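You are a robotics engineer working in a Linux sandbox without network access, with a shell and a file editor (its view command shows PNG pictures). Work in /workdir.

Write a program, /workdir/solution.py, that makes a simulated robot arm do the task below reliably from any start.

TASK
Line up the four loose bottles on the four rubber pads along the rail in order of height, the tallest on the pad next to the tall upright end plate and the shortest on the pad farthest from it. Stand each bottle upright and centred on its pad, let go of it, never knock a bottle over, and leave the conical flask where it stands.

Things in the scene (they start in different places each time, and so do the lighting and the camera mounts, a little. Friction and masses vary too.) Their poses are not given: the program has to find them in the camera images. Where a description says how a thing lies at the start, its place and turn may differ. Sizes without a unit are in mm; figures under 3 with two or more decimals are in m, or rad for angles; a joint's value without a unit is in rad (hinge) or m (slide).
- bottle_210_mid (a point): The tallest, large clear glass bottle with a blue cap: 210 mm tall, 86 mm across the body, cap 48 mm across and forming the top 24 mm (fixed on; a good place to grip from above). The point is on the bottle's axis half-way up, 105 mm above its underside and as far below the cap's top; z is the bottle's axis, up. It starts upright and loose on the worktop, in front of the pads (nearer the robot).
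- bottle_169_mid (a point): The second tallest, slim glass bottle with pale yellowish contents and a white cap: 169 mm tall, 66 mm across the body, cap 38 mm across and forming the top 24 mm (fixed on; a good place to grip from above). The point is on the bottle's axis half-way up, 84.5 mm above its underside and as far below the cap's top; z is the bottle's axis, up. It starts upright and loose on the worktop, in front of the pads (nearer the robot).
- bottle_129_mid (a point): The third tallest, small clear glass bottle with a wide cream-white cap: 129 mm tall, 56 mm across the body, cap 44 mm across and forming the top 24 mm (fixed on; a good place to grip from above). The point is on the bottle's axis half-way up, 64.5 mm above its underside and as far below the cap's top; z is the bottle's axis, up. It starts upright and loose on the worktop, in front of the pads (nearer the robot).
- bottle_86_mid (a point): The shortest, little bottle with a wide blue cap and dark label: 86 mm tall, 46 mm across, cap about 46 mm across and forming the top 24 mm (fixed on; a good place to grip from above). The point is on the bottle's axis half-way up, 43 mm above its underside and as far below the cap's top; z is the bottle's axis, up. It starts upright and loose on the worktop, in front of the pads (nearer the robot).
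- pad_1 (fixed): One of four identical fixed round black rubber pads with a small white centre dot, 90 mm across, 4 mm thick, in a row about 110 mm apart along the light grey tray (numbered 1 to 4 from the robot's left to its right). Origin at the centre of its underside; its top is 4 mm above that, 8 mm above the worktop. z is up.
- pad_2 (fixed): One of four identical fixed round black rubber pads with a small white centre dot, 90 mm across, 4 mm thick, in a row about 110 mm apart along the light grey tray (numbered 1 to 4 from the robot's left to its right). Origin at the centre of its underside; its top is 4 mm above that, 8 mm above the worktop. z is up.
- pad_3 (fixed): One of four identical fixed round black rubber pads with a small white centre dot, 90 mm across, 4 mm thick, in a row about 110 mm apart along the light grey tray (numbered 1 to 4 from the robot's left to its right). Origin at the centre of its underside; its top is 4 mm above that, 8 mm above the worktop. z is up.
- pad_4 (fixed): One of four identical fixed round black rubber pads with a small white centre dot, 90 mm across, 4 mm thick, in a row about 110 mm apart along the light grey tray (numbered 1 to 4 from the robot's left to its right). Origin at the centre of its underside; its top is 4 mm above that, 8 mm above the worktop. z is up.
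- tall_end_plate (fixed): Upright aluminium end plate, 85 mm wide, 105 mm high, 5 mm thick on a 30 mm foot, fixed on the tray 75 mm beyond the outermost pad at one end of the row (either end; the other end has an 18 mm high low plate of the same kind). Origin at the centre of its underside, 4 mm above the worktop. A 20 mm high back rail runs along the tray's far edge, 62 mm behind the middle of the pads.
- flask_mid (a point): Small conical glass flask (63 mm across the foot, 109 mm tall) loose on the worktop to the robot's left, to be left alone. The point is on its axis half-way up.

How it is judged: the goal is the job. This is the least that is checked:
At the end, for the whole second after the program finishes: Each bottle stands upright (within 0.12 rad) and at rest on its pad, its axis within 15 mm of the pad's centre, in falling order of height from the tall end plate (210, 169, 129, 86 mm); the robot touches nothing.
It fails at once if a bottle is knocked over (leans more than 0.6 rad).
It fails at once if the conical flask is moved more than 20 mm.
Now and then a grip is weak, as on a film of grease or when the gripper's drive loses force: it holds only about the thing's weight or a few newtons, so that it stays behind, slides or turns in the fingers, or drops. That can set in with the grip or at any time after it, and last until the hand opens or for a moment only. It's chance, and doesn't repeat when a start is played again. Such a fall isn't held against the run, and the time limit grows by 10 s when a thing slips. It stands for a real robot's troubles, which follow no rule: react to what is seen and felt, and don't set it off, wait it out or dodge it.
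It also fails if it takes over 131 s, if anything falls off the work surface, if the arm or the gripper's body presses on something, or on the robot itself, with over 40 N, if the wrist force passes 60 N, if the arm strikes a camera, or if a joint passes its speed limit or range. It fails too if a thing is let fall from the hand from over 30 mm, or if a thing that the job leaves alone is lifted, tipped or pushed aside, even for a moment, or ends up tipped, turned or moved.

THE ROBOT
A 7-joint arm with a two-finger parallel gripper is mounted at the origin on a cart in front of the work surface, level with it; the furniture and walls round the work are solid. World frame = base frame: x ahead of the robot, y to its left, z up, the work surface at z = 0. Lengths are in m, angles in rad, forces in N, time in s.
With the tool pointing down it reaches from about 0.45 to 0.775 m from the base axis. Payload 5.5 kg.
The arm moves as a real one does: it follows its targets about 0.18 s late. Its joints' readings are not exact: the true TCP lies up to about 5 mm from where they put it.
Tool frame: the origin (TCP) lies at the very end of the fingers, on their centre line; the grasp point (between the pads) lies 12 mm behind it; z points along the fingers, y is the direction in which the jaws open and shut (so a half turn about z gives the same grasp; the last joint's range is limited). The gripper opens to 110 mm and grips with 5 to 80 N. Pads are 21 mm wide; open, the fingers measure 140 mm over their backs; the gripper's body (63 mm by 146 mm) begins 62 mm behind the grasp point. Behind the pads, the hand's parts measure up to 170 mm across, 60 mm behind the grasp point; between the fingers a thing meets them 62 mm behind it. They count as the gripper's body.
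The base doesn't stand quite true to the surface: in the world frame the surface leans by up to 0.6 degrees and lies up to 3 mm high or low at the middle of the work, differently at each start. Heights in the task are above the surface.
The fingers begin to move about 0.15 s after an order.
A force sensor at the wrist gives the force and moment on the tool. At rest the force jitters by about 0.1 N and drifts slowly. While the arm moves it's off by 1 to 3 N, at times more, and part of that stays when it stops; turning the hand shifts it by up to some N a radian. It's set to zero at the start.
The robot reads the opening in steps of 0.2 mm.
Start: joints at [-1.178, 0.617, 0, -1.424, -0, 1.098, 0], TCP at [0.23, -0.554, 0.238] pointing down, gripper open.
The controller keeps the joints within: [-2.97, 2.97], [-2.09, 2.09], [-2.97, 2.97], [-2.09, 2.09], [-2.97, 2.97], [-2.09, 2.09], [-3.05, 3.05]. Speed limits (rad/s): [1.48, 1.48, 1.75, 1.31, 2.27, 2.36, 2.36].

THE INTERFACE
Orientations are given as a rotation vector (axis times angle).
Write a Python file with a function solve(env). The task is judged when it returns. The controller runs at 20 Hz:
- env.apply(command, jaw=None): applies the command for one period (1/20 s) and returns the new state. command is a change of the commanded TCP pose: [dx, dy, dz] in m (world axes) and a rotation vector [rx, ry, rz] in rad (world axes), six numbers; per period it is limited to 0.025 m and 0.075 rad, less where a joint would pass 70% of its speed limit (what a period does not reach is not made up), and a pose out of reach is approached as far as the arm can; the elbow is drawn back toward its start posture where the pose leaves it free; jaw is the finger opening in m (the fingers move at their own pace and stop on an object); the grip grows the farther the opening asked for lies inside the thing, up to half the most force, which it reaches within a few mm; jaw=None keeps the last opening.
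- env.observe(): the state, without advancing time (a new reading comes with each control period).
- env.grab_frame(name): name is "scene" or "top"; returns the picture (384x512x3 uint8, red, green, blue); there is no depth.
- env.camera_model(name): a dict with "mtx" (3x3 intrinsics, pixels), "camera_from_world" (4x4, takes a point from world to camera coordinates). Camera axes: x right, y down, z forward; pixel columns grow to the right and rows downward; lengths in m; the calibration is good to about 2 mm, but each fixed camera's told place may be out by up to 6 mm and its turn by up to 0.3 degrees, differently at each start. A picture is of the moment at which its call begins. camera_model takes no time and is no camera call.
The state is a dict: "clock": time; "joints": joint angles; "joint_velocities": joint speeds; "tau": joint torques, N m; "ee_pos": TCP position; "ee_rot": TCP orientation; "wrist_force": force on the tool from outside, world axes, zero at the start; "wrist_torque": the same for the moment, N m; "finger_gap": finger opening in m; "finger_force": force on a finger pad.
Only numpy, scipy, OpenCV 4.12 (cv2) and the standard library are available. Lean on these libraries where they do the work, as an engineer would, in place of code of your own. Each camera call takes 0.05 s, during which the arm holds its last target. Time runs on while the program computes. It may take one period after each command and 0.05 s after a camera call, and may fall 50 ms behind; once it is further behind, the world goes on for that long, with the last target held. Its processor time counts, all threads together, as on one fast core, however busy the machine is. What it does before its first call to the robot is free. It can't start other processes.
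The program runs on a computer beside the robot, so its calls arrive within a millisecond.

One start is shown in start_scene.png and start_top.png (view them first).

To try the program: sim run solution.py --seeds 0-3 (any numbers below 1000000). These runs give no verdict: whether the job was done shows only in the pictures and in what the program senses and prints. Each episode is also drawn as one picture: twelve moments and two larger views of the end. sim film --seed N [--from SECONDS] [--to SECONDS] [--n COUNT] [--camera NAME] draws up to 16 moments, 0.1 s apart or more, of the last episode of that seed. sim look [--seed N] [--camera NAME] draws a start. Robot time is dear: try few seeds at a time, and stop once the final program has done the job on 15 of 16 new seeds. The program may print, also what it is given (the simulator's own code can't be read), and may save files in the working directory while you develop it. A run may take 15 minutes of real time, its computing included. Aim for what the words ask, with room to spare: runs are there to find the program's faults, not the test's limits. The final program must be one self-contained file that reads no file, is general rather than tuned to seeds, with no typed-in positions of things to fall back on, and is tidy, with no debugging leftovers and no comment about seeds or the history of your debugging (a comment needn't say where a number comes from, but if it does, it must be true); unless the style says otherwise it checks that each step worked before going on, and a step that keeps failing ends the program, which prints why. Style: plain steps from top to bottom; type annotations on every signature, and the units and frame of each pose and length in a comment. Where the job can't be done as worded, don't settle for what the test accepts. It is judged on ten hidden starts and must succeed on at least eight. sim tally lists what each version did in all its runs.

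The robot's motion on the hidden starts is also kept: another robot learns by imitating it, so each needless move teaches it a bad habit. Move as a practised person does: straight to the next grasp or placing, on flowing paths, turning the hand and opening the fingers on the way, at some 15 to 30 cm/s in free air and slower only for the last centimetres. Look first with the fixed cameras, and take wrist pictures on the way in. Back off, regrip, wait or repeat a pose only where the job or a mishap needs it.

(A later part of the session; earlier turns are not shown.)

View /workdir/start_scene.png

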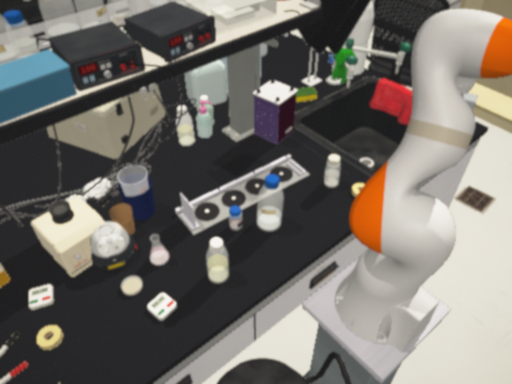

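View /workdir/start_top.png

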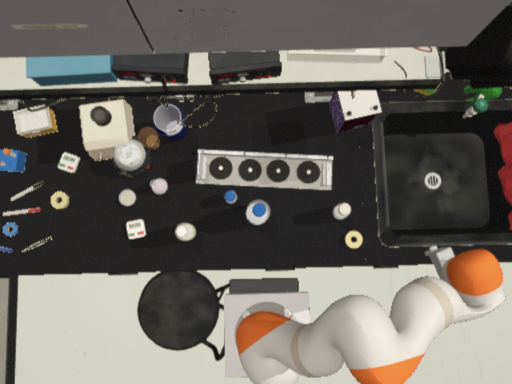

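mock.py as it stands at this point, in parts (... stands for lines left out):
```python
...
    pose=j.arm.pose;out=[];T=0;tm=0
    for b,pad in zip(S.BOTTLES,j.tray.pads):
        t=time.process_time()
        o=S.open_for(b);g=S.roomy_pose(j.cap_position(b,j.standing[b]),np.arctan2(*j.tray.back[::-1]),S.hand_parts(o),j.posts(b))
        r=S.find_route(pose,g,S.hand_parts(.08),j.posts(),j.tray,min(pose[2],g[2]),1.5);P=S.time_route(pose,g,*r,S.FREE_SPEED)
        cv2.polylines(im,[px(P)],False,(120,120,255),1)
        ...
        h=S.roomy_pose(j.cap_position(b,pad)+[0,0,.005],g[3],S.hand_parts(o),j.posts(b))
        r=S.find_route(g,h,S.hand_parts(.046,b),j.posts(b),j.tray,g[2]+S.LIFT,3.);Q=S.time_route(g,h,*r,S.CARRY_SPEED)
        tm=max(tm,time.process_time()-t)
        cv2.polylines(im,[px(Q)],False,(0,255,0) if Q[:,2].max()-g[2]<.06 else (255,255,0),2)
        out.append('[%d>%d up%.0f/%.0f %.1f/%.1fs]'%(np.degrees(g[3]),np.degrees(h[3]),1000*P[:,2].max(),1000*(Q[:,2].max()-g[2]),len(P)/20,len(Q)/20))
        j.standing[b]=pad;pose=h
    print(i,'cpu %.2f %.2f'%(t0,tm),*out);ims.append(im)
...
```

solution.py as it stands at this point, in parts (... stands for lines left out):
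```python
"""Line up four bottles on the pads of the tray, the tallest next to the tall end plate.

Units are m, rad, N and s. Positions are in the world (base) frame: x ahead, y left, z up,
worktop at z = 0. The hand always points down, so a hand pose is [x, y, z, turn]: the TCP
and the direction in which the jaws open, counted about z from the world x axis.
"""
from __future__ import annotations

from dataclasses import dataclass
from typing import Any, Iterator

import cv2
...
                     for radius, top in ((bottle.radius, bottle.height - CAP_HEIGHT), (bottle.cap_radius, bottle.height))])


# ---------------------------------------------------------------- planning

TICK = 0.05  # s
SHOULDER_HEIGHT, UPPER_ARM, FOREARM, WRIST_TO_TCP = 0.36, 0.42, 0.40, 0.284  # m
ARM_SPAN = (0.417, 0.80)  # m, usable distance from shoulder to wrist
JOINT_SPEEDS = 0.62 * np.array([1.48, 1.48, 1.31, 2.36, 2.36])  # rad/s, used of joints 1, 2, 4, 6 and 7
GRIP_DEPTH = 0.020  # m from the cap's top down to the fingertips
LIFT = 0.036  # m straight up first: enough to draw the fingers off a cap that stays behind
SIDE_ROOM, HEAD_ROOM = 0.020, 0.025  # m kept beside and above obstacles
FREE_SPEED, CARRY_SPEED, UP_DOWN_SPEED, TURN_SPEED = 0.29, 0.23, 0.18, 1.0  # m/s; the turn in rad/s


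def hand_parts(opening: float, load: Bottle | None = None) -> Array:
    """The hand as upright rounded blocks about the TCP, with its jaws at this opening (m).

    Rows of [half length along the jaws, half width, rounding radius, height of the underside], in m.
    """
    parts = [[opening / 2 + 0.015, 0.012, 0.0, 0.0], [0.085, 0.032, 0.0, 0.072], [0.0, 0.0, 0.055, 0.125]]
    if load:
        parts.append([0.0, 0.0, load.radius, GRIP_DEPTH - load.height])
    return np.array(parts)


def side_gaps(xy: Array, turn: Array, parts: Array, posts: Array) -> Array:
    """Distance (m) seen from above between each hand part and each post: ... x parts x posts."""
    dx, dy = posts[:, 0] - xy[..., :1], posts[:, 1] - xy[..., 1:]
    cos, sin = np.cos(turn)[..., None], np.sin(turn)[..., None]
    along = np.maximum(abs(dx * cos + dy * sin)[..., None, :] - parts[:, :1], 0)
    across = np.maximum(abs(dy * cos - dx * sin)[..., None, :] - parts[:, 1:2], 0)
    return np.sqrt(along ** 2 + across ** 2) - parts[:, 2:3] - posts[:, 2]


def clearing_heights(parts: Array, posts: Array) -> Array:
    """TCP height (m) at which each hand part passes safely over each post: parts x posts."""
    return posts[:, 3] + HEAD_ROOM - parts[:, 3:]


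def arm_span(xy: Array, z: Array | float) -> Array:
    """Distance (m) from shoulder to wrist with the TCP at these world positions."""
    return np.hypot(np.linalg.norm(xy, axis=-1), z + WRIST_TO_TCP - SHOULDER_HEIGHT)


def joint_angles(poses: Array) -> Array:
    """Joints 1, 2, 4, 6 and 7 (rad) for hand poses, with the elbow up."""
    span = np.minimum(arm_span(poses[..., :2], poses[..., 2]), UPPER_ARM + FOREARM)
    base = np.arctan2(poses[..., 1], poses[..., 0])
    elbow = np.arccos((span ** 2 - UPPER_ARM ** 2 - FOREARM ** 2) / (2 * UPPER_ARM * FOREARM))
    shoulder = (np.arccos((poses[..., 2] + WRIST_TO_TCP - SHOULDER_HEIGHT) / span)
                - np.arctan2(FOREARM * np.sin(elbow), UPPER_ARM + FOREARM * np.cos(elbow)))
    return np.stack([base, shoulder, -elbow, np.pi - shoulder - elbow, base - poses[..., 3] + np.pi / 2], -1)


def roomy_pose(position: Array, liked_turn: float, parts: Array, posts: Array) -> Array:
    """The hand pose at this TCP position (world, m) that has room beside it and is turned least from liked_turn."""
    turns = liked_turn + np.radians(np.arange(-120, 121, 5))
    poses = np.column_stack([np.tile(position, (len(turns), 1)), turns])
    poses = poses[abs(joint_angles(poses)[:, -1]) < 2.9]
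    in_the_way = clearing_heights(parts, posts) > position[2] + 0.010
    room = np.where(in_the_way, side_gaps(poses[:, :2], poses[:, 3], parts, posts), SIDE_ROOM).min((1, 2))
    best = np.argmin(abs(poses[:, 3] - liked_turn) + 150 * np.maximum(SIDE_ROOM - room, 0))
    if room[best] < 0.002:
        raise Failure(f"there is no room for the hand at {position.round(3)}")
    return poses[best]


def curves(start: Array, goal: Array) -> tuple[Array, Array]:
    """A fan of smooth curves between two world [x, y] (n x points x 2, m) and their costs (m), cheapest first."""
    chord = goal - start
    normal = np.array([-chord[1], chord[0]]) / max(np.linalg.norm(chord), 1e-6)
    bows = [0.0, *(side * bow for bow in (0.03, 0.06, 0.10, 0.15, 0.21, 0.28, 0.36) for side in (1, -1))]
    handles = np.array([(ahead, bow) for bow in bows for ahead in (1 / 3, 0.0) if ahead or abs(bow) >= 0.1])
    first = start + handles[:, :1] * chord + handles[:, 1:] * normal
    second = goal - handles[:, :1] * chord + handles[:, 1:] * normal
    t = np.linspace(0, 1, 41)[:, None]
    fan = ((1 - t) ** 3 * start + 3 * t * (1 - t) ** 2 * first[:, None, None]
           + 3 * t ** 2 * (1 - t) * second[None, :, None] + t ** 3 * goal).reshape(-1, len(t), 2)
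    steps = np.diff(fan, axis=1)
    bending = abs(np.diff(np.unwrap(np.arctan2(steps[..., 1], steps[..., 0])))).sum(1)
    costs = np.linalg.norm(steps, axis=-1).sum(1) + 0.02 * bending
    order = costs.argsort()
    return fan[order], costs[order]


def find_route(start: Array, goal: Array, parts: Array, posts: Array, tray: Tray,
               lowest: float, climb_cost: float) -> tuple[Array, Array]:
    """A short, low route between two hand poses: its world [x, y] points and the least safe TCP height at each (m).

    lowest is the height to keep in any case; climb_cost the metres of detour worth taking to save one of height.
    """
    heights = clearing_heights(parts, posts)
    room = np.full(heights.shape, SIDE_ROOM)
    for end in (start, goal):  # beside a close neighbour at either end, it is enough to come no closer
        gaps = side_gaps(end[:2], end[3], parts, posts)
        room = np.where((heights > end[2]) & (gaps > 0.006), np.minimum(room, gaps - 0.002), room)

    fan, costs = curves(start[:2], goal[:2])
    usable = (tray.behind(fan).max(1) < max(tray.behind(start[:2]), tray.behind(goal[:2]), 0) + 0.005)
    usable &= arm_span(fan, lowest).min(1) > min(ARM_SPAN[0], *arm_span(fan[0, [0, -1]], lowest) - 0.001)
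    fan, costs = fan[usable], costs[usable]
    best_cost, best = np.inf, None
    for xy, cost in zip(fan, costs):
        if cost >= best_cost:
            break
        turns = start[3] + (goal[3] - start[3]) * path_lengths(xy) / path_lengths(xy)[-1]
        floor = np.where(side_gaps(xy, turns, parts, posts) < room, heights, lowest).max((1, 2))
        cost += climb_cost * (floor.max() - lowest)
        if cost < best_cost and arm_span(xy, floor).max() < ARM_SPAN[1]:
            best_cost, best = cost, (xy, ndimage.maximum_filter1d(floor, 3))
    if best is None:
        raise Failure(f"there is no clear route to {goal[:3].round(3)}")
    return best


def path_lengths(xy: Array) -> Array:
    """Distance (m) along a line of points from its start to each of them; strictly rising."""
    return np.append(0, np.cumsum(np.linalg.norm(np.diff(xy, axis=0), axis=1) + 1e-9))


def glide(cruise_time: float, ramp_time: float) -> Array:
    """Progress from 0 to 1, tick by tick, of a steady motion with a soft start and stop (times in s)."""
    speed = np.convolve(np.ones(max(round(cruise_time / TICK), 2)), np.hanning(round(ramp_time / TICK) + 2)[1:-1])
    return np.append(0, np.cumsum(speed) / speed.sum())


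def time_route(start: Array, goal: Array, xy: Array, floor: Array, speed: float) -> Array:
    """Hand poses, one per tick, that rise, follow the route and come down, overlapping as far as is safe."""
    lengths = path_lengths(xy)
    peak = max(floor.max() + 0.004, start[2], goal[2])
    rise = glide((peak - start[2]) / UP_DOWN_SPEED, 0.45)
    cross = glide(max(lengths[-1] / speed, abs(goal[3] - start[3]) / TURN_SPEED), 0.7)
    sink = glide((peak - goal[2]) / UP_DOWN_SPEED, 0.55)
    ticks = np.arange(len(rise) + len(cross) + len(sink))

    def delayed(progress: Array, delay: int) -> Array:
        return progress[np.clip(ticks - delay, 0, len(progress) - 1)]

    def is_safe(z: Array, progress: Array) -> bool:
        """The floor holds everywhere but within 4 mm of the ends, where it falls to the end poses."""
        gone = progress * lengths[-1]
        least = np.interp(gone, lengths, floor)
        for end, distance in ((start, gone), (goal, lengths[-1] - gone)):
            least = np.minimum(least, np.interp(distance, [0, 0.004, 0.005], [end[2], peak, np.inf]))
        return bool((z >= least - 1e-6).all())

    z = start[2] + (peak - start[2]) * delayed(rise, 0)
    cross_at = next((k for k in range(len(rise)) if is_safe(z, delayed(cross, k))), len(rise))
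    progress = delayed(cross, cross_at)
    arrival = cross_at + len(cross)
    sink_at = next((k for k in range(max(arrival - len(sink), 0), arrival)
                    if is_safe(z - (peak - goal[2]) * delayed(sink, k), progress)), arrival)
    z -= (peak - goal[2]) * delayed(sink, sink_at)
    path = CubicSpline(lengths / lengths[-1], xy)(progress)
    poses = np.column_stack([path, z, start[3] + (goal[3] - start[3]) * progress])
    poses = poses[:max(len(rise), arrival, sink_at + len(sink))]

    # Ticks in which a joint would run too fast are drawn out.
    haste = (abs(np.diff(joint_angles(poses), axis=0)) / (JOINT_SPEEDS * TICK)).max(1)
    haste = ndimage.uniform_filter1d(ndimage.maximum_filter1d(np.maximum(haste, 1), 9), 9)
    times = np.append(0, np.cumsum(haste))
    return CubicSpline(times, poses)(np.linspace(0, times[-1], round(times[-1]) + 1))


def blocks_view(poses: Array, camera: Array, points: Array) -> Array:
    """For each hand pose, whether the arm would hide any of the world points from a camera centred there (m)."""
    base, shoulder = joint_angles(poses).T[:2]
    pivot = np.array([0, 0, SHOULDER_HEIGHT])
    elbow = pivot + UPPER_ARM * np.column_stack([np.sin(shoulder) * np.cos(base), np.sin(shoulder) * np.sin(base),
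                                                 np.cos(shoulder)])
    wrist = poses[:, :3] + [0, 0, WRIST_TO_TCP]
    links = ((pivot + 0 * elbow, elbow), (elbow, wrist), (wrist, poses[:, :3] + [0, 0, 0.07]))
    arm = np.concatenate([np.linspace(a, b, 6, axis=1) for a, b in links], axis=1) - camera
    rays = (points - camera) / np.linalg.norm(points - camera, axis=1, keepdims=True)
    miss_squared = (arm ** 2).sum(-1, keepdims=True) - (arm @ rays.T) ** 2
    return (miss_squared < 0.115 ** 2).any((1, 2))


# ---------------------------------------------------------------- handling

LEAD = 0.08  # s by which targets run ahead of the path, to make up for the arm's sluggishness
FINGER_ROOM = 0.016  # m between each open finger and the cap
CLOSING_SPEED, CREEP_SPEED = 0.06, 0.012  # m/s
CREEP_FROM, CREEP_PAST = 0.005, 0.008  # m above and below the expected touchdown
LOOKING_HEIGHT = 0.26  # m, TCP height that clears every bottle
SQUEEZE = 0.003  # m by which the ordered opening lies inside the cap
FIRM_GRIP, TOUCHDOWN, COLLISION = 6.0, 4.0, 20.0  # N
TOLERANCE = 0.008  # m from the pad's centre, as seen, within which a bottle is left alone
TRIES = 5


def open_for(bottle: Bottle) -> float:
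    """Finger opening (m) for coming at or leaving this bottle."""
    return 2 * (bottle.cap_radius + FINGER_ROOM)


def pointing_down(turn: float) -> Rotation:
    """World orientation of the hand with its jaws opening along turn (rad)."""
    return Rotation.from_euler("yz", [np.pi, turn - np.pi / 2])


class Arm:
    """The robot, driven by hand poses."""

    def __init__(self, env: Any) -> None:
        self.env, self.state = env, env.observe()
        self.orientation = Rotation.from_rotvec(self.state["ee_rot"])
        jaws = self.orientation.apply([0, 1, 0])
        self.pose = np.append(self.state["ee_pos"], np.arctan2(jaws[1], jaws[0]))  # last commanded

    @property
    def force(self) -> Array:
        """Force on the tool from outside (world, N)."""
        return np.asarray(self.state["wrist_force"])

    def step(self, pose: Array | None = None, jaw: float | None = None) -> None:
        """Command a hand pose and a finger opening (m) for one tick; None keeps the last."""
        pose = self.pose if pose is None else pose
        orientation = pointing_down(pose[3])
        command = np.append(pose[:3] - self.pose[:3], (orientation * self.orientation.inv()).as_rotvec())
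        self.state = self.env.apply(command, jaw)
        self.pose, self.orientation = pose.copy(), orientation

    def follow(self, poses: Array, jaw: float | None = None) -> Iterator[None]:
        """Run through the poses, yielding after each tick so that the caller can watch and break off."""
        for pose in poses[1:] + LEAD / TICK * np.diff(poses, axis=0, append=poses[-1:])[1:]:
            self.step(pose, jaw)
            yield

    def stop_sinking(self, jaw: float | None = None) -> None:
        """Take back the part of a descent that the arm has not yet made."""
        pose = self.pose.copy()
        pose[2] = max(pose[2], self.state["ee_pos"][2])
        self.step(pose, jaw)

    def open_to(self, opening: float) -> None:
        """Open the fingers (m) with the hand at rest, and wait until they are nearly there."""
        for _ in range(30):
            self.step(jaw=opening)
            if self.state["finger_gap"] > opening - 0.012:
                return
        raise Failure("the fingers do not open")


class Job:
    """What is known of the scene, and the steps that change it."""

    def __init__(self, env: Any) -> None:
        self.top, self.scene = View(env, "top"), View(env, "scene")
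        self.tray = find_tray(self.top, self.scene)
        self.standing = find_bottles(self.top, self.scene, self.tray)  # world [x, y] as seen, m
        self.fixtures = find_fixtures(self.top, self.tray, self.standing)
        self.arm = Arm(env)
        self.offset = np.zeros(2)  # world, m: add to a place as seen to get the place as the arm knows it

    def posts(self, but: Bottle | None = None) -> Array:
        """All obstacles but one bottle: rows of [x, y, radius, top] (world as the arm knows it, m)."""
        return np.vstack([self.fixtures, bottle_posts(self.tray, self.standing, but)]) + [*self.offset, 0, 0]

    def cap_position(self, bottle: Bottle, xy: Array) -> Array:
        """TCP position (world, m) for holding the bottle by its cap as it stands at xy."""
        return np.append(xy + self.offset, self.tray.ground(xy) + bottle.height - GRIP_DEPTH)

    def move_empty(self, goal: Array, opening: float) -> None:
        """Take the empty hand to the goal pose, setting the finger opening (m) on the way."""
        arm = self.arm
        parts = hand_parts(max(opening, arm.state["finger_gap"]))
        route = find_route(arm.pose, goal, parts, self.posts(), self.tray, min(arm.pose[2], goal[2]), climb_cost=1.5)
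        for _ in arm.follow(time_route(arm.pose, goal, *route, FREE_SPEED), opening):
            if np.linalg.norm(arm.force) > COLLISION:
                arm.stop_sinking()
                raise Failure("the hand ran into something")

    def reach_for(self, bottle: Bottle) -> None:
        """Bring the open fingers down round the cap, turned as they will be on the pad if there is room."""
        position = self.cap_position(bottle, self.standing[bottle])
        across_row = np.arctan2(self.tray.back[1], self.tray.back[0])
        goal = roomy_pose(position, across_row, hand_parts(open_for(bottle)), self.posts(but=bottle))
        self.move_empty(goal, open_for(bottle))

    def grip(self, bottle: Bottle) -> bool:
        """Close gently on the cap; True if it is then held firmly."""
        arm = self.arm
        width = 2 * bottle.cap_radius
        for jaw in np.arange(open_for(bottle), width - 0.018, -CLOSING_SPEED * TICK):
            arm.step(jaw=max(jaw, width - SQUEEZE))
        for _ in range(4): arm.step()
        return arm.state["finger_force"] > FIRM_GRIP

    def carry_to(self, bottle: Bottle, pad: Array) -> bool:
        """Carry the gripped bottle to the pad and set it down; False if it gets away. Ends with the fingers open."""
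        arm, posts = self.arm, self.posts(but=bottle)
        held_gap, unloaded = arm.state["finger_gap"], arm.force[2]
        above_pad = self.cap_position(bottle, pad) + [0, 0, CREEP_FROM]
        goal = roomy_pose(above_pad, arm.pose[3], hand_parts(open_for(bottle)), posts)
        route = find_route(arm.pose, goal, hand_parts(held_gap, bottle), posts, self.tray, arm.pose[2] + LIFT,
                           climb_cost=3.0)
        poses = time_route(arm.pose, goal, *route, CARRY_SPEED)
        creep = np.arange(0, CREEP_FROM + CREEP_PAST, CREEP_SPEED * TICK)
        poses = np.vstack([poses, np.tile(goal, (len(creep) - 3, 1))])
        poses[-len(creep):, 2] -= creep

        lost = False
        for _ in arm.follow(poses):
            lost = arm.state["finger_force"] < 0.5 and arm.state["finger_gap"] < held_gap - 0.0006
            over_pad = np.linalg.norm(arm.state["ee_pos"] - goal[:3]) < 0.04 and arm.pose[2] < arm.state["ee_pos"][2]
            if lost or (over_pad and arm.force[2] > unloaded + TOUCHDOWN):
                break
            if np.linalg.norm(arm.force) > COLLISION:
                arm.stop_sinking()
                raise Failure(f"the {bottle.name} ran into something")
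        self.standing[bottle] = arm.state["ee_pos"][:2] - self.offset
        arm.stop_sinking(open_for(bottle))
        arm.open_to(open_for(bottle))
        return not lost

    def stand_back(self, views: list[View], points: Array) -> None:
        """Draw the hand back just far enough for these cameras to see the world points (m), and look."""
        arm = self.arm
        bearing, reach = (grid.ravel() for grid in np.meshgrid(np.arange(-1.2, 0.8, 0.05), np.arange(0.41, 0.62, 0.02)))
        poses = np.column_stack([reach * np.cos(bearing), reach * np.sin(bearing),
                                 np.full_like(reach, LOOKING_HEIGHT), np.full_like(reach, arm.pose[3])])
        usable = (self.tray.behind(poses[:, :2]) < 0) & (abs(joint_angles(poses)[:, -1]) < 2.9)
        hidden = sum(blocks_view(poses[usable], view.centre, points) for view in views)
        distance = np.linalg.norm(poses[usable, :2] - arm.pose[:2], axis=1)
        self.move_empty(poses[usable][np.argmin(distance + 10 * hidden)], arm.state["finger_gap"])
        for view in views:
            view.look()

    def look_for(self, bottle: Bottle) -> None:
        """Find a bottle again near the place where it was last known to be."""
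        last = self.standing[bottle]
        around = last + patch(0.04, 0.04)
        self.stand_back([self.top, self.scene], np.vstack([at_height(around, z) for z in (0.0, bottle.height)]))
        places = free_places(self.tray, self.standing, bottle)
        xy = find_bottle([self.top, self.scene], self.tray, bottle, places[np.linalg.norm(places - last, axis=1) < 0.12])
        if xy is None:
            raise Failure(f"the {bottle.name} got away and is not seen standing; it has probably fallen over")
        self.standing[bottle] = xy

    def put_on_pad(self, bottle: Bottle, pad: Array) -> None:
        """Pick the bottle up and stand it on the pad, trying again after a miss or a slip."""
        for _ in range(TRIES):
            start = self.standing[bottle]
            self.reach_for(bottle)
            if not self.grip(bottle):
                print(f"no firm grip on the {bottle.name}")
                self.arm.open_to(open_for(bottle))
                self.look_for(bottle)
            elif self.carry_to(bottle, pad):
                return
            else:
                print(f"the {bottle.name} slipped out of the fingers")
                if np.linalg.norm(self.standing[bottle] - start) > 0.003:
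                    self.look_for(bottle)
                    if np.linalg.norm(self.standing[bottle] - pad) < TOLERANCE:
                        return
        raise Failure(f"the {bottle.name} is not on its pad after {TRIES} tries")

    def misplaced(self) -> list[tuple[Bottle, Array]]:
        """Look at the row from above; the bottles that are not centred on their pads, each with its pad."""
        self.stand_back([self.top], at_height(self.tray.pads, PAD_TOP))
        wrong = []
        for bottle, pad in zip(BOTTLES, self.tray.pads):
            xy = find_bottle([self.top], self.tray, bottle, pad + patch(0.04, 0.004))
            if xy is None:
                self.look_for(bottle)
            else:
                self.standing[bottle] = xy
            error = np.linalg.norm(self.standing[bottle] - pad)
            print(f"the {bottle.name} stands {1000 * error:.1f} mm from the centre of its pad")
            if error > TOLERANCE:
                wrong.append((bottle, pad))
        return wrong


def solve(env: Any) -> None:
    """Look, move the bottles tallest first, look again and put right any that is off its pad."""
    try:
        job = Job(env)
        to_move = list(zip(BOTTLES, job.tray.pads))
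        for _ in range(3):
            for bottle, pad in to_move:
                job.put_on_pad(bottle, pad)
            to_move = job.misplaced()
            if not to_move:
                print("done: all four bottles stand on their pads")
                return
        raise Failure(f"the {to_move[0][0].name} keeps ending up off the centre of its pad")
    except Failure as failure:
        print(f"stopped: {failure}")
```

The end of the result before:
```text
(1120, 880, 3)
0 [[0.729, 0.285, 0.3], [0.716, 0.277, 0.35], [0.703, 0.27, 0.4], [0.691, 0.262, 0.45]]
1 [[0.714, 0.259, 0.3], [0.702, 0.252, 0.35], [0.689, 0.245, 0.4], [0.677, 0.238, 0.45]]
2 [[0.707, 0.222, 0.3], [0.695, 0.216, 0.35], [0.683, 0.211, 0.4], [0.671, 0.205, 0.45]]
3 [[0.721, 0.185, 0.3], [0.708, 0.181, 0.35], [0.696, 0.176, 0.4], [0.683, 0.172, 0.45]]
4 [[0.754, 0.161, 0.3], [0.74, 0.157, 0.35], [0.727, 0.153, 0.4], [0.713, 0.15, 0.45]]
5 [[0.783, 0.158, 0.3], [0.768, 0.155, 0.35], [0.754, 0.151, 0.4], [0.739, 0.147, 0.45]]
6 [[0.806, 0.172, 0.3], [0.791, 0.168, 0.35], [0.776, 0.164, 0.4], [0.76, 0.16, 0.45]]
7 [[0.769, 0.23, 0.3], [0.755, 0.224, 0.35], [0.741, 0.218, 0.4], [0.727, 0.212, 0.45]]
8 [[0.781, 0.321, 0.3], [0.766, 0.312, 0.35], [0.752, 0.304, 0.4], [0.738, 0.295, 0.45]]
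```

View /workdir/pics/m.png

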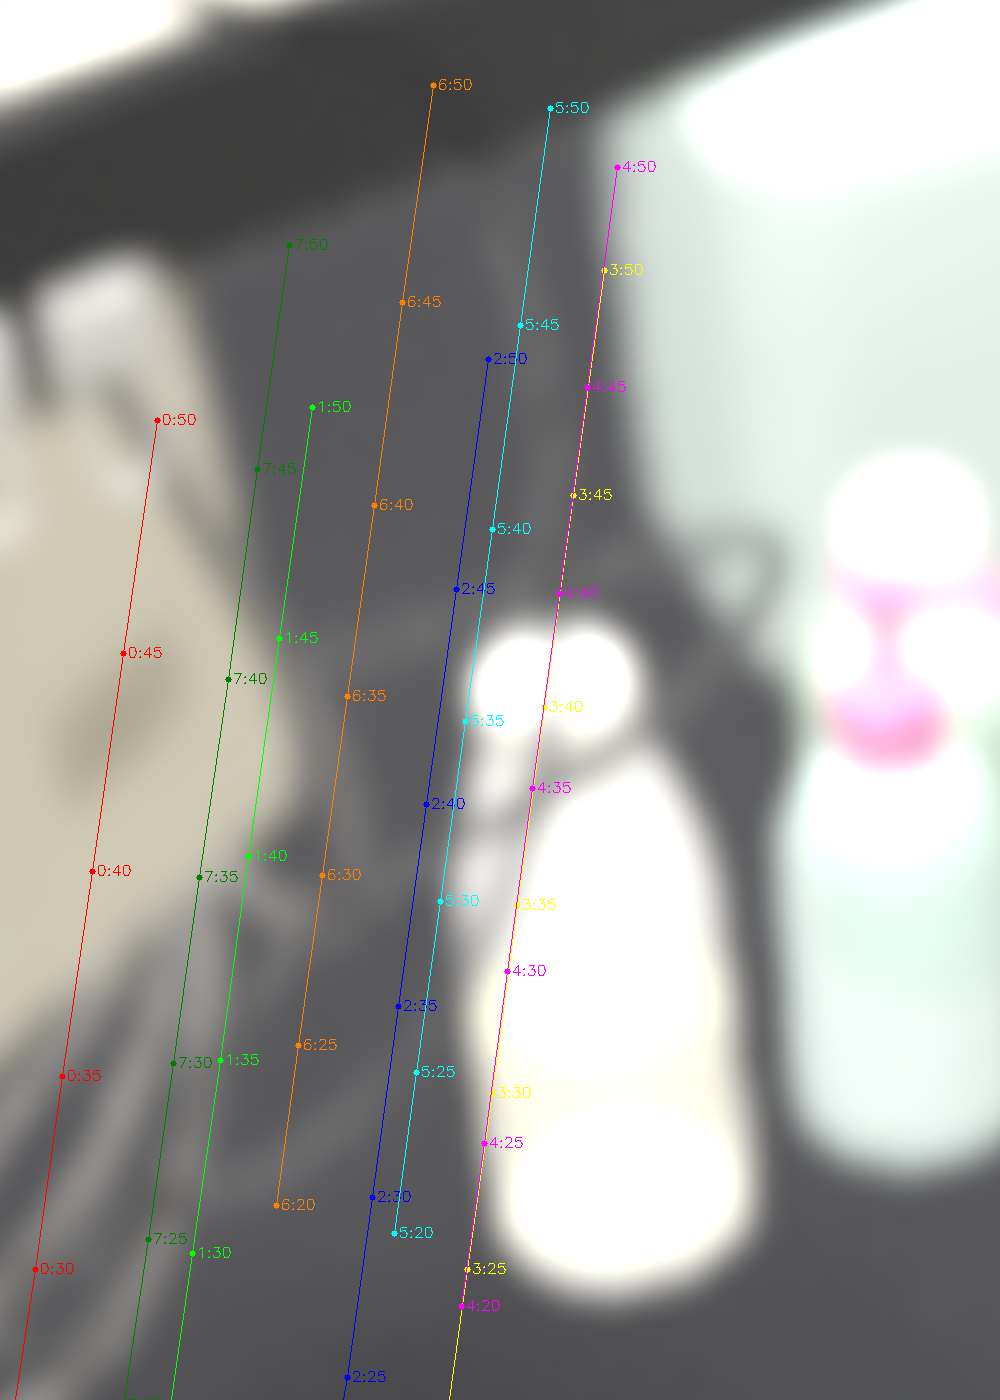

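```bash
cd /workdir; python3 - <<'E'
s=open('solution.py').read()
s=s[:s.index('# ---------------------------------------------------------------- planning')]
s=s.replace('''worktop at z = 0. The hand always points down, so a hand pose is [x, y, z, turn]: the TCP
and the direction in which the jaws open, counted about z from the world x axis.
''','''worktop at z = 0. A hand pose is [x, y, z, turn, lean]: the grasp point between the finger pads;
the level direction in which the jaws open, counted about z from the world x axis; and the hand's
tilt from straight down about that direction, positive when the wrist moves to the left of it.
''')
s+='''# ---------------------------------------------------------------- planning

TICK = 0.05  # s
SHOULDER = np.array([0.0, 0.0, 0.36])  # world, m
UPPER_ARM, FOREARM = 0.42, 0.40  # m
TO_WRIST, TO_TCP = 0.272, -0.012  # m up the hand from the grasp point
ARM_SPAN = (0.416, 0.80)  # m, usable distance from shoulder to wrist
LAST_JOINT_RANGE = 2.75  # rad, used either way
RATES = np.array([0.92, 0.92, 0.81, 1.4, 1.4, 1.3])  # rad/s allowed to joints 1, 2, 4, 6, 7 and to the hand's turn
GRIP_DEPTH = 0.008  # m from the cap's top down to the grasp point
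LIFT = 0.036  # m straight up first: enough to draw the fingers off a cap that stays behind
SIDE_ROOM, HEAD_ROOM = 0.020, 0.025  # m kept beside and above obstacles
FREE_SPEED, CARRY_SPEED, UP_DOWN_SPEED = 0.29, 0.23, 0.18  # m/s

# Fixed furniture that the arm keeps out of, as round columns hanging down: [x, y, radius, underside] (world, m).
OVERHEAD = np.array([[10.78, 0.0, 10.0, 0.42],  # the shelf's front edge
                     [0.765, 0.22, 0.075, 0.28]])  # the loop of cable below the shelf


def hand_axis(poses: Array) -> Array:
    """World unit vector up the hand, from the fingers toward the wrist."""
    turn, lean = poses[..., 3], poses[..., 4]
    return np.stack([-np.sin(turn) * np.sin(lean), np.cos(turn) * np.sin(lean), np.cos(lean)], -1)


def shoulder_to_wrist(poses: Array) -> Array:
    """World vector (m) from the shoulder to the wrist."""
    return poses[..., :3] + TO_WRIST * hand_axis(poses) - SHOULDER


def joint_angles(poses: Array) -> Array:
    """Joints 1, 2, 4, 6 and 7 (rad) with the elbow up; the last two leave the hand's lean out of account."""
    wrist = shoulder_to_wrist(poses)
    span = np.minimum(np.linalg.norm(wrist, axis=-1), UPPER_ARM + FOREARM - 1e-6)
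    base = np.arctan2(wrist[..., 1], wrist[..., 0])
    elbow = np.arccos((span ** 2 - UPPER_ARM ** 2 - FOREARM ** 2) / (2 * UPPER_ARM * FOREARM))
    shoulder = np.arccos(wrist[..., 2] / span) - np.arctan2(FOREARM * np.sin(elbow), UPPER_ARM + FOREARM * np.cos(elbow))
    return np.stack([base, shoulder, -elbow, np.pi - shoulder - elbow, base - poses[..., 3] + np.pi / 2], -1)


def overreach(poses: Array) -> Array:
    """How far (m) the wrist lies outside the arm's usable span."""
    span = np.linalg.norm(shoulder_to_wrist(poses), axis=-1)
    return abs(span - np.clip(span, *ARM_SPAN))


def hand_parts(opening: float, load: Bottle | None = None) -> Array:
    """Fingers (at this opening), gripper body, flange, wrist and load, as rounded blocks along the hand.

    Rows of [half length along the jaws, half width, from, to (up from the grasp point), rounding radius] in m,
    then 1 if the part leans with the hand.
    """
    parts = [[opening / 2 + 0.015, 0.011, TO_TCP, 0.060, 0, 1],
             [max(opening / 2 + 0.030, 0.073), 0.032, 0.060, 0.135, 0, 1],
             [0, 0, 0.190, 0.190, 0.060, 1],
             [0, 0, TO_WRIST, TO_WRIST, 0.080, 1]]
    if load:
        parts.append([0, 0, GRIP_DEPTH - load.height + load.radius, 0, load.radius, 0])
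    return np.array(parts)


def part_layout(poses: Array, parts: Array, posts: Array) -> tuple[Array, Array, Array]:
    """Each part's gap to each post seen from above (poses x parts x posts), and its lowest and highest point
    over the grasp point (poses x parts x 1), in m."""
    length, width, low, high, radius, leans = parts.T[:, :, None]
    x, y, _, turn, lean = poses.T[:, :, None, None]
    sin, cos = np.sin(lean * leans), np.cos(lean * leans)
    dx, dy = posts[:, 0] - x, posts[:, 1] - y
    along = abs(dx * np.cos(turn) + dy * np.sin(turn)) - length
    across = (abs(dy * np.cos(turn) - dx * np.sin(turn) - (low + high) / 2 * sin)
              - width * cos - (high - low) / 2 * abs(sin))
    gaps = np.hypot(np.maximum(along, 0), np.maximum(across, 0)) - radius - posts[:, 2]
    return gaps, low * cos - width * abs(sin) - radius, high * cos + width * abs(sin) + radius


def post_gaps(poses: Array, parts: Array, posts: Array) -> tuple[Array, Array]:
    """Each part's gap to each standing post, and the hand height at which it passes safely over it (m)."""
    gaps, lowest, _ = part_layout(poses, parts, posts)
    return gaps, posts[:, 3] + HEAD_ROOM - lowest


def overhead_room(poses: Array, parts: Array, z: float) -> Array:
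    """For each pose, raised to height z, the room (m, up to SIDE_ROOM) beside the overhead furniture."""
    gaps, _, highest = part_layout(poses, parts, OVERHEAD)
    return np.where(z + highest > OVERHEAD[:, 3], gaps, SIDE_ROOM).min((1, 2)).clip(max=SIDE_ROOM)


def pose_costs(poses: Array, parts: Array, posts: Array) -> Array:
    """A penalty for each pose that grows as the room round it shrinks; infinite if it cannot be taken."""
    gaps, clearing = post_gaps(poses, parts, posts)
    room = np.where(clearing > poses[0, 2] + 0.010, gaps, SIDE_ROOM).min((1, 2))
    room = np.minimum(room, overhead_room(poses, parts, poses[0, 2] + 0.055))
    possible = (room > 0.002) & (overreach(poses) < 0.004) & (abs(joint_angles(poses)[:, -1]) < LAST_JOINT_RANGE)
    return np.where(possible, 200 * (SIDE_ROOM - room) + 200 * overreach(poses), np.inf)


def choose_hold(pick: Array, place: Array, now: Array, tray: Tray, parts: Array, posts: Array) -> tuple[Array, Array]:
    """Hand poses at the pick and place positions (world, m) that have room and need the least turning and leaning.

    The lean is the same in both, which keeps the bottle upright. The jaws lie across the row if nothing forbids it.
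    """
    offsets = np.radians(np.arange(-100, 201, 5))
    turns = np.arctan2(tray.back[1], tray.back[0]) + offsets
    turning = abs(turns[:, None] - turns) + 0.25 * abs(turns[:, None] - now[3]) + 0.4 * abs(np.sin(offsets))
    best_cost, best = np.inf, None
    for lean in np.radians([0, 6, -6, 12, -12, 16, -16, 20, -20, 25, -25, 30, -30]):
        picks, places = (np.array([[*position, turn, lean] for turn in turns]) for position in (pick, place))
        costs = pose_costs(picks, parts, posts)[:, None] + pose_costs(places, parts, posts) + turning + 2 * abs(lean)
        if costs.min() < best_cost:
            i, j = np.unravel_index(costs.argmin(), costs.shape)
            best_cost, best = costs.min(), (picks[i], places[j])
    if best is None:
        raise Failure(f"there is no room for the hand at {pick.round(3)} or at {place.round(3)}")
    return best


def path_lengths(points: Array) -> Array:
    """Distance (m) seen from above along a line of points, from its start to each of them; strictly rising."""
    return np.append(0, np.cumsum(np.linalg.norm(np.diff(points[:, :2], axis=0), axis=1) + 1e-9))


def curves(start: Array, goal: Array) -> tuple[Array, Array]:
    """A fan of smooth curves between two world [x, y] (n x points x 2, m) and their costs (m), cheapest first."""
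    chord = goal - start
    normal = np.array([-chord[1], chord[0]]) / max(np.linalg.norm(chord), 1e-6)
    bows = [0.0, *(side * bow for bow in (0.03, 0.06, 0.10, 0.15, 0.21, 0.28, 0.36) for side in (1, -1))]
    handles = np.array([(ahead, bow) for bow in bows for ahead in (1 / 3, 0.0) if ahead or abs(bow) >= 0.1])
    first = start + handles[:, :1] * chord + handles[:, 1:] * normal
    second = goal - handles[:, :1] * chord + handles[:, 1:] * normal
    t = np.linspace(0, 1, 41)[:, None]
    fan = ((1 - t) ** 3 * start + 3 * t * (1 - t) ** 2 * first[:, None, None]
           + 3 * t ** 2 * (1 - t) * second[None, :, None] + t ** 3 * goal).reshape(-1, len(t), 2)
    steps = np.diff(fan, axis=1)
    bending = abs(np.diff(np.unwrap(np.arctan2(steps[..., 1], steps[..., 0])))).sum(1)
    costs = np.linalg.norm(steps, axis=-1).sum(1) + 0.02 * bending
    order = costs.argsort()
    return fan[order], costs[order]


def find_route(start: Array, goal: Array, parts: Array, posts: Array, tray: Tray,
               lowest: float, climb_cost: float) -> Array:
    """A short, low route between two hand poses, as hand poses whose z is the least safe height there.

    lowest (m) is the height to keep in any case; climb_cost the metres of detour worth taking to save one of height.
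    """
    ends = np.array([start, goal])
    gaps, clearing = post_gaps(ends, parts, posts)
    close_by = (clearing > ends[:, 2, None, None]) & (gaps > 0.006)  # it is enough to come no closer to these
    room = np.where(close_by, gaps - 0.002, SIDE_ROOM).min(0).clip(max=SIDE_ROOM)

    fan, costs = curves(start[:2], goal[:2])
    in_front = tray.behind(fan).max(1) < max(*tray.behind(ends[:, :2]), 0) + 0.005
    best_cost, best = np.inf, None
    for xy, cost in zip(fan[in_front], costs[in_front]):
        if cost >= best_cost:
            break
        lengths = path_lengths(xy)
        share = (1 - np.cos(np.pi * lengths / lengths[-1])) / 2
        route = np.column_stack([xy, np.full(len(xy), lowest), start[3:] + np.outer(share, goal[3:] - start[3:])])
        gaps, clearing = post_gaps(route, parts, posts)
        route[:, 2] = ndimage.maximum_filter1d(np.where(gaps < room, clearing, lowest).max((1, 2)).clip(lowest), 3)
        peak = max(route[:, 2].max(), *ends[:, 2])
        beside = overhead_room(route, parts, peak).min()
        cost += climb_cost * (peak - lowest) + 10 * (SIDE_ROOM - beside)
        if cost < best_cost and beside > 0 and overreach(route).max() <= overreach(ends).max() + 0.001:
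            best_cost, best = cost, route
    if best is None:
        raise Failure(f"there is no clear route to {goal[:3].round(3)}")
    return best


def glide(cruise_time: float, ramp_time: float) -> Array:
    """Progress from 0 to 1, tick by tick, of a steady motion with a soft start and stop (times in s)."""
    speed = np.convolve(np.ones(max(round(cruise_time / TICK), 2)), np.hanning(round(ramp_time / TICK) + 2)[1:-1])
    return np.append(0, np.cumsum(speed) / speed.sum())


def time_route(start: Array, goal: Array, route: Array, speed: float) -> Array:
    """Hand poses, one per tick, that rise, follow the route and come down, overlapping these as far as is safe."""
    lengths = path_lengths(route)
    peak = max(route[:, 2].max() + 0.004, start[2], goal[2])
    rise = glide((peak - start[2]) / UP_DOWN_SPEED, 0.45)
    cross = glide(max(lengths[-1] / speed, abs(goal[3:] - start[3:]).max() / RATES[-1]), 0.7)
    sink = glide((peak - goal[2]) / UP_DOWN_SPEED, 0.55)
    ticks = np.arange(len(rise) + len(cross) + len(sink))

    def delayed(progress: Array, delay: int) -> Array:
        return progress[np.clip(ticks - delay, 0, len(progress) - 1)]

    def is_safe(z: Array, progress: Array) -> bool:
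        """The route's heights hold everywhere but within 4 mm of its ends, where they fall to the end poses."""
        gone = progress * lengths[-1]
        least = np.interp(gone, lengths, route[:, 2])
        for end, distance in ((start, gone), (goal, lengths[-1] - gone)):
            least = np.minimum(least, end[2] + (peak - end[2]) * distance / 0.004)
        return bool((z >= least - 1e-6).all())

    z = start[2] + (peak - start[2]) * delayed(rise, 0)
    cross_at = next((k for k in range(len(rise)) if is_safe(z, delayed(cross, k))), len(rise))
    progress = delayed(cross, cross_at)
    arrival = cross_at + len(cross)
    sink_at = next((k for k in range(max(arrival - len(sink), 0), arrival)
                    if is_safe(z - (peak - goal[2]) * delayed(sink, k), progress)), arrival)
    poses = CubicSpline(lengths / lengths[-1], route)(progress)
    poses[:, 2] = z - (peak - goal[2]) * delayed(sink, sink_at)
    poses = poses[:max(len(rise), arrival, sink_at + len(sink))]

    # Ticks in which a joint or the hand would turn too fast are drawn out.
    angles = np.column_stack([joint_angles(poses), poses[:, 3]])
    haste = (abs(np.diff(angles, axis=0)) / (RATES * TICK)).max(1).clip(1)
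    times = np.append(0, np.cumsum(ndimage.uniform_filter1d(ndimage.maximum_filter1d(haste, 9), 9)))
    return CubicSpline(times, poses)(np.linspace(0, times[-1], round(times[-1]) + 1))


def blocks_view(poses: Array, camera: Array, points: Array) -> Array:
    """For each hand pose, whether the arm would hide any of the world points from a camera centred there (m)."""
    base, shoulder = joint_angles(poses).T[:2]
    elbow = SHOULDER + UPPER_ARM * np.column_stack([np.sin(shoulder) * np.cos(base), np.sin(shoulder) * np.sin(base),
                                                    np.cos(shoulder)])
    wrist = SHOULDER + shoulder_to_wrist(poses)
    links = ((SHOULDER, elbow), (elbow, wrist), (wrist, poses[:, :3] + 0.06 * hand_axis(poses)))
    arm = np.concatenate([np.linspace(a, b, 6, axis=1) for a, b in links], axis=1) - camera
    rays = (points - camera) / np.linalg.norm(points - camera, axis=1, keepdims=True)
    miss_squared = (arm ** 2).sum(-1, keepdims=True) - (arm @ rays.T) ** 2
    return (miss_squared < 0.115 ** 2).any((1, 2))


# ---------------------------------------------------------------- handling

LEAD = 0.08  # s by which targets run ahead of the path, to make up for the arm's sluggishness
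FINGER_ROOM = 0.016  # m between each open finger and the cap
CLOSING_SPEED, CREEP_SPEED = 0.06, 0.012  # m/s
SQUEEZE, LIGHT_SQUEEZE = 0.008, 0.0003  # m by which the ordered opening lies inside the cap
CREEP_FROM, CREEP_PAST = 0.004, 0.008  # m above and below the expected touchdown
LOOKING_HEIGHT = 0.26  # m, a height of the grasp point that clears every bottle
FIRM_GRIP, TOUCHDOWN, COLLISION = 25.0, 3.5, 25.0  # N
TOLERANCE = 0.008  # m from the pad's centre, as seen, within which a bottle is left alone
TRIES = 6


def open_for(bottle: Bottle) -> float:
    """Finger opening (m) for coming at or leaving this bottle."""
    return 2 * (bottle.cap_radius + FINGER_ROOM)


class Arm:
    """The robot, driven by hand poses."""

    def __init__(self, env: Any) -> None:
        self.env, self.state = env, env.observe()
        # The last commanded TCP position (world, m), orientation and hand pose.
        self.tcp, self.orientation = np.array(self.state["ee_pos"]), Rotation.from_rotvec(self.state["ee_rot"])
        jaws = self.orientation.apply([0, 1, 0])
        self.pose = np.array([*self.position, np.arctan2(jaws[1], jaws[0]), 0.0])

    @property
    def position(self) -> Array:
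        """Where the grasp point is now (world, m)."""
        return self.state["ee_pos"] + Rotation.from_rotvec(self.state["ee_rot"]).apply([0, 0, TO_TCP])

    @property
    def force(self) -> Array:
        """Force on the tool from outside (world, N)."""
        return np.asarray(self.state["wrist_force"])

    @property
    def gap(self) -> float:
        """Finger opening (m)."""
        return self.state["finger_gap"]

    @property
    def pinch(self) -> float:
        """Force on a finger pad (N)."""
        return self.state["finger_force"]

    def step(self, pose: Array | None = None, jaw: float | None = None) -> None:
        """Command a hand pose and a finger opening (m) for one tick; None keeps the last."""
        pose = self.pose if pose is None else pose.copy()
        tcp = pose[:3] + TO_TCP * hand_axis(pose)
        orientation = Rotation.from_euler("yz", [np.pi - pose[4], pose[3] - np.pi / 2])
        self.state = self.env.apply(np.append(tcp - self.tcp, (orientation * self.orientation.inv()).as_rotvec()), jaw)
        self.pose, self.tcp, self.orientation = pose, tcp, orientation

    def stop_sinking(self, jaw: float | None = None) -> None:
        """Take back the part of a descent that the arm has not yet made."""
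        pose = self.pose.copy()
        pose[2] = max(pose[2], self.position[2])
        self.step(pose, jaw)

    def open_to(self, opening: float) -> None:
        """Open the fingers (m) with the hand at rest, and wait until they are nearly there."""
        for _ in range(30):
            self.step(jaw=opening)
            if self.gap > opening - 0.012:
                return
        raise Failure("the fingers do not open")


def targets(poses: Array) -> Array:
    """The poses to command, one per tick, for the arm to follow these closely."""
    return (poses + LEAD / TICK * np.diff(poses, axis=0, append=poses[-1:]))[1:]


class Job:
    """What is known of the scene, and the steps that change it."""

    def __init__(self, env: Any) -> None:
        self.top, self.scene = View(env, "top"), View(env, "scene")
        self.tray = find_tray(self.top, self.scene)
        self.standing = find_bottles(self.top, self.scene, self.tray)  # world [x, y] as seen, m
        self.fixtures = find_fixtures(self.top, self.tray, self.standing)
        self.arm = Arm(env)
        self.offset = np.zeros(2)  # world, m: add to a place as seen to get the place as the arm knows it

    def posts(self, but: Bottle | None = None) -> Array:
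        """All obstacles but one bottle: rows of [x, y, radius, top] (world as the arm knows it, m)."""
        return np.vstack([self.fixtures, bottle_posts(self.tray, self.standing, but)]) + [*self.offset, 0, 0]

    def cap_position(self, bottle: Bottle, xy: Array) -> Array:
        """Grasp point (world, m) for holding the bottle by its cap as it stands at xy."""
        return np.append(xy + self.offset, self.tray.ground(xy) + bottle.height - GRIP_DEPTH)

    def check_for_collision(self) -> None:
        """End the job if the hand or its load has run into something."""
        if np.linalg.norm(self.arm.force) > COLLISION:
            self.arm.stop_sinking()
            raise Failure(f"the hand ran into something at {self.arm.position.round(3)}")

    def move_empty(self, goal: Array, opening: float) -> None:
        """Take the empty hand to the goal pose, setting the finger opening (m) on the way."""
        arm = self.arm
        route = find_route(arm.pose, goal, hand_parts(max(opening, arm.gap)), self.posts(), self.tray,
                           lowest=min(arm.pose[2], goal[2]), climb_cost=1.5)
        for pose in targets(time_route(arm.pose, goal, route, FREE_SPEED)):
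            arm.step(pose, opening)
            self.check_for_collision()

    def grip(self, bottle: Bottle) -> bool:
        """Close gently on the cap; True if it is then held firmly.

        The finger that touches first, and how early, tell how far off the cameras are along the jaws.
        """
        arm = self.arm
        jaws = np.array([np.cos(arm.pose[3]), np.sin(arm.pose[3])])
        tightest = 2 * bottle.cap_radius - SQUEEZE
        free_torque, first_touch, push = arm.state["wrist_torque"], None, 0.0
        for jaw in np.arange(open_for(bottle), tightest - 0.02, -CLOSING_SPEED * TICK)[1:]:
            arm.step(jaw=max(jaw, tightest))
            if arm.pinch > FIRM_GRIP:
                break
            if arm.pinch > 0.02:
                first_touch = first_touch or arm.gap
                if arm.pinch < 2.0:
                    push += np.cross(hand_axis(arm.pose), arm.state["wrist_torque"] - free_torque)[:2] @ jaws
            elif first_touch is None:
                free_torque = (free_torque + np.asarray(arm.state["wrist_torque"])) / 2
        if arm.pinch > FIRM_GRIP and abs(push) > 0.02:
            self.offset += 0.8 * np.sign(push) * (first_touch - arm.gap) / 2 * jaws
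        print("DBG", bottle.name, arm.pose.round(3), first_touch, arm.gap, round(push,3), (self.offset*1000).round(1), round(arm.state["clock"],2))
        return arm.pinch > FIRM_GRIP

    def carry(self, bottle: Bottle, goal: Array) -> bool:
        """Carry the gripped bottle to the goal pose and lower it until it stands; False if it gets away."""
        arm = self.arm
        held_gap, unloaded = arm.gap, self.unloaded
        above = goal + [0, 0, CREEP_FROM, 0, 0]
        route = find_route(arm.pose, above, hand_parts(held_gap, bottle), self.posts(but=bottle), self.tray,
                           lowest=arm.pose[2] + LIFT, climb_cost=3.0)
        poses = time_route(arm.pose, above, route, CARRY_SPEED)
        creep = np.arange(0, CREEP_FROM + CREEP_PAST, CREEP_SPEED * TICK)
        poses = np.vstack([poses, np.tile(above, (len(creep) - 3, 1))])
        poses[-len(creep):, 2] -= creep

        lowering, jaw = False, None
        for last, pose in zip(poses, targets(poses)):
            # With the grip eased, a bottle that hangs lower than expected slides in the fingers on touching down.
            if not lowering and np.linalg.norm(pose[:2] - goal[:2]) < 0.04 and pose[2] < last[2] - 1e-5:
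                lowering, jaw = True, arm.gap - LIGHT_SQUEEZE if arm.pinch > FIRM_GRIP else None
            arm.step(pose, jaw)
            if arm.pinch < 0.02:
                return False
            if lowering and arm.force[2] > unloaded + TOUCHDOWN:
                break
            self.check_for_collision()
        print("DBG down", ((arm.position-goal[:3])*1000).round(1), goal.round(3), round(arm.pinch,1), round(arm.state["clock"],2))
        return True

    def let_go(self, bottle: Bottle) -> None:
        """Stop and open the fingers; the bottle is taken to stand below the hand."""
        self.standing[bottle] = self.arm.position[:2] - self.offset
        self.arm.stop_sinking(open_for(bottle))
        self.arm.open_to(open_for(bottle))

    def stand_back(self, views: list[View], points: Array) -> None:
        """Draw the hand back just far enough for these cameras to see the world points (m), and look."""
        arm = self.arm
        poses = np.array([[reach * np.cos(bearing), reach * np.sin(bearing), LOOKING_HEIGHT, arm.pose[3], 0.0]
                          for bearing in np.arange(-1.2, 0.8, 0.05) for reach in np.arange(0.41, 0.62, 0.02)])
        poses = poses[np.isfinite(pose_costs(poses, hand_parts(arm.gap), self.posts()))]
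        poses = poses[self.tray.behind(poses[:, :2]) < 0]
        hidden = sum(blocks_view(poses, view.centre, points) for view in views)
        self.move_empty(poses[np.argmin(np.linalg.norm(poses[:, :2] - arm.pose[:2], axis=1) + 10 * hidden)], arm.gap)
        for view in views:
            view.look()

    def look_for(self, bottle: Bottle) -> None:
        """Find a bottle again near the place where it was last known to be."""
        last = self.standing[bottle]
        around = last + patch(0.04, 0.04)
        self.stand_back([self.top, self.scene], np.vstack([at_height(around, z) for z in (0.0, bottle.height)]))
        places = free_places(self.tray, self.standing, bottle)
        xy = find_bottle([self.top, self.scene], self.tray, bottle, places[np.linalg.norm(places - last, axis=1) < 0.12])
        if xy is None:
            raise Failure(f"the {bottle.name} got away and is not seen standing; it has probably fallen over")
        self.standing[bottle] = xy

    def put_on_pad(self, bottle: Bottle, pad: Array) -> None:
        """Pick the bottle up and stand it on the pad, trying again after a miss or a slip."""
        arm = self.arm
        for _ in range(TRIES):
            pick, place = choose_hold(self.cap_position(bottle, self.standing[bottle]), self.cap_position(bottle, pad),
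                                      arm.pose, self.tray, hand_parts(open_for(bottle)), self.posts(but=bottle))
            self.move_empty(pick, open_for(bottle))
            self.unloaded = 0.0
            gripped = self.grip(bottle)
            place[:3] = self.cap_position(bottle, pad)
            if gripped and self.carry(bottle, place):
                self.let_go(bottle)
                return
            print(f"the {bottle.name} " + ("slipped out of the fingers" if gripped else "is not gripped firmly"), round(arm.state["clock"],2))
            missed = not gripped and arm.pinch < 0.02
            moved = np.linalg.norm(arm.position[:2] - pick[:2]) > 0.003
            self.let_go(bottle)
            if missed or moved:
                self.look_for(bottle)
                if np.linalg.norm(self.standing[bottle] - pad) < TOLERANCE:
                    return
        raise Failure(f"the {bottle.name} is not on its pad after {TRIES} tries")

'''
o=open('solution.py').read()
s+=o[o.index('    def misplaced'):]
s=s.replace('from typing import Any, Iterator','from typing import Any')
open('solution.py','w').write(s)
E
python3 - <<'E'
s=open('/workdir/mock.py').read()
a=s.index("        o=S.open_for");b=s.index("        cv2.polylines(im,[px(Q)]")
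s=s[:a]+'''        o=S.open_for(b);g,h=S.choose_hold(j.cap_position(b,j.standing[b]),j.cap_position(b,pad),pose,j.tray,S.hand_parts(o),j.posts(b))
        r=S.find_route(pose,g,S.hand_parts(.08),j.posts(),j.tray,min(pose[2],g[2]),1.5);P=S.time_route(pose,g,r,S.FREE_SPEED)
        cv2.polylines(im,[px(P)],False,(120,120,255),1)
        tm=max(tm,time.process_time()-t);t=time.process_time()
        r=S.find_route(g,h,S.hand_parts(.046,b),j.posts(b),j.tray,g[2]+S.LIFT,3.);Q=S.time_route(g,h,r,S.CARRY_SPEED)
        tm=max(tm,time.process_time()-t)
'''+s[b:]
s=s.replace("'[%d>%d up","'[%d>%d L%d up").replace("np.degrees(h[3]),","np.degrees(h[3]),np.degrees(h[4]),")
open('/workdir/mock.py','w').write(s)
E
OMP_NUM_THREADS=1 python3 mock.py; python3 -c "
import solution as S,numpy as np
from scipy.spatial.transform import Rotation as R
p=np.array([0,0,0,.7,.3]);print(S.hand_axis(p),R.from_euler('yz',[np.pi-p[4],p[3]-np.pi/2]).as_matrix().T)"
```

View /workdir/pics/m.png

```text
[-0.19037934  0.22602632  0.95533649] [[-6.15444664e-01  7.30681650e-01 -2.95520207e-01]
 [ 7.64842187e-01  6.44217687e-01 -1.38777878e-17]
 [ 1.90379344e-01 -2.26026321e-01 -9.55336489e-01]]
Traceback (most recent call last):
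  File "/workdir/mock.py", line 21, in <module>
    r=S.find_route(g,h,S.hand_parts(.046,b),j.posts(b),j.tray,g[2]+S.LIFT,3.);Q=S.time_route(g,h,r,S.CARRY_SPEED)
  File "/workdir/solution.py", line 451, in find_route
    raise Failure(f"there is no clear route to {goal[:3].round(3)}")
solution.Failure: there is no clear route to [0.656 0.185 0.21 ]
```

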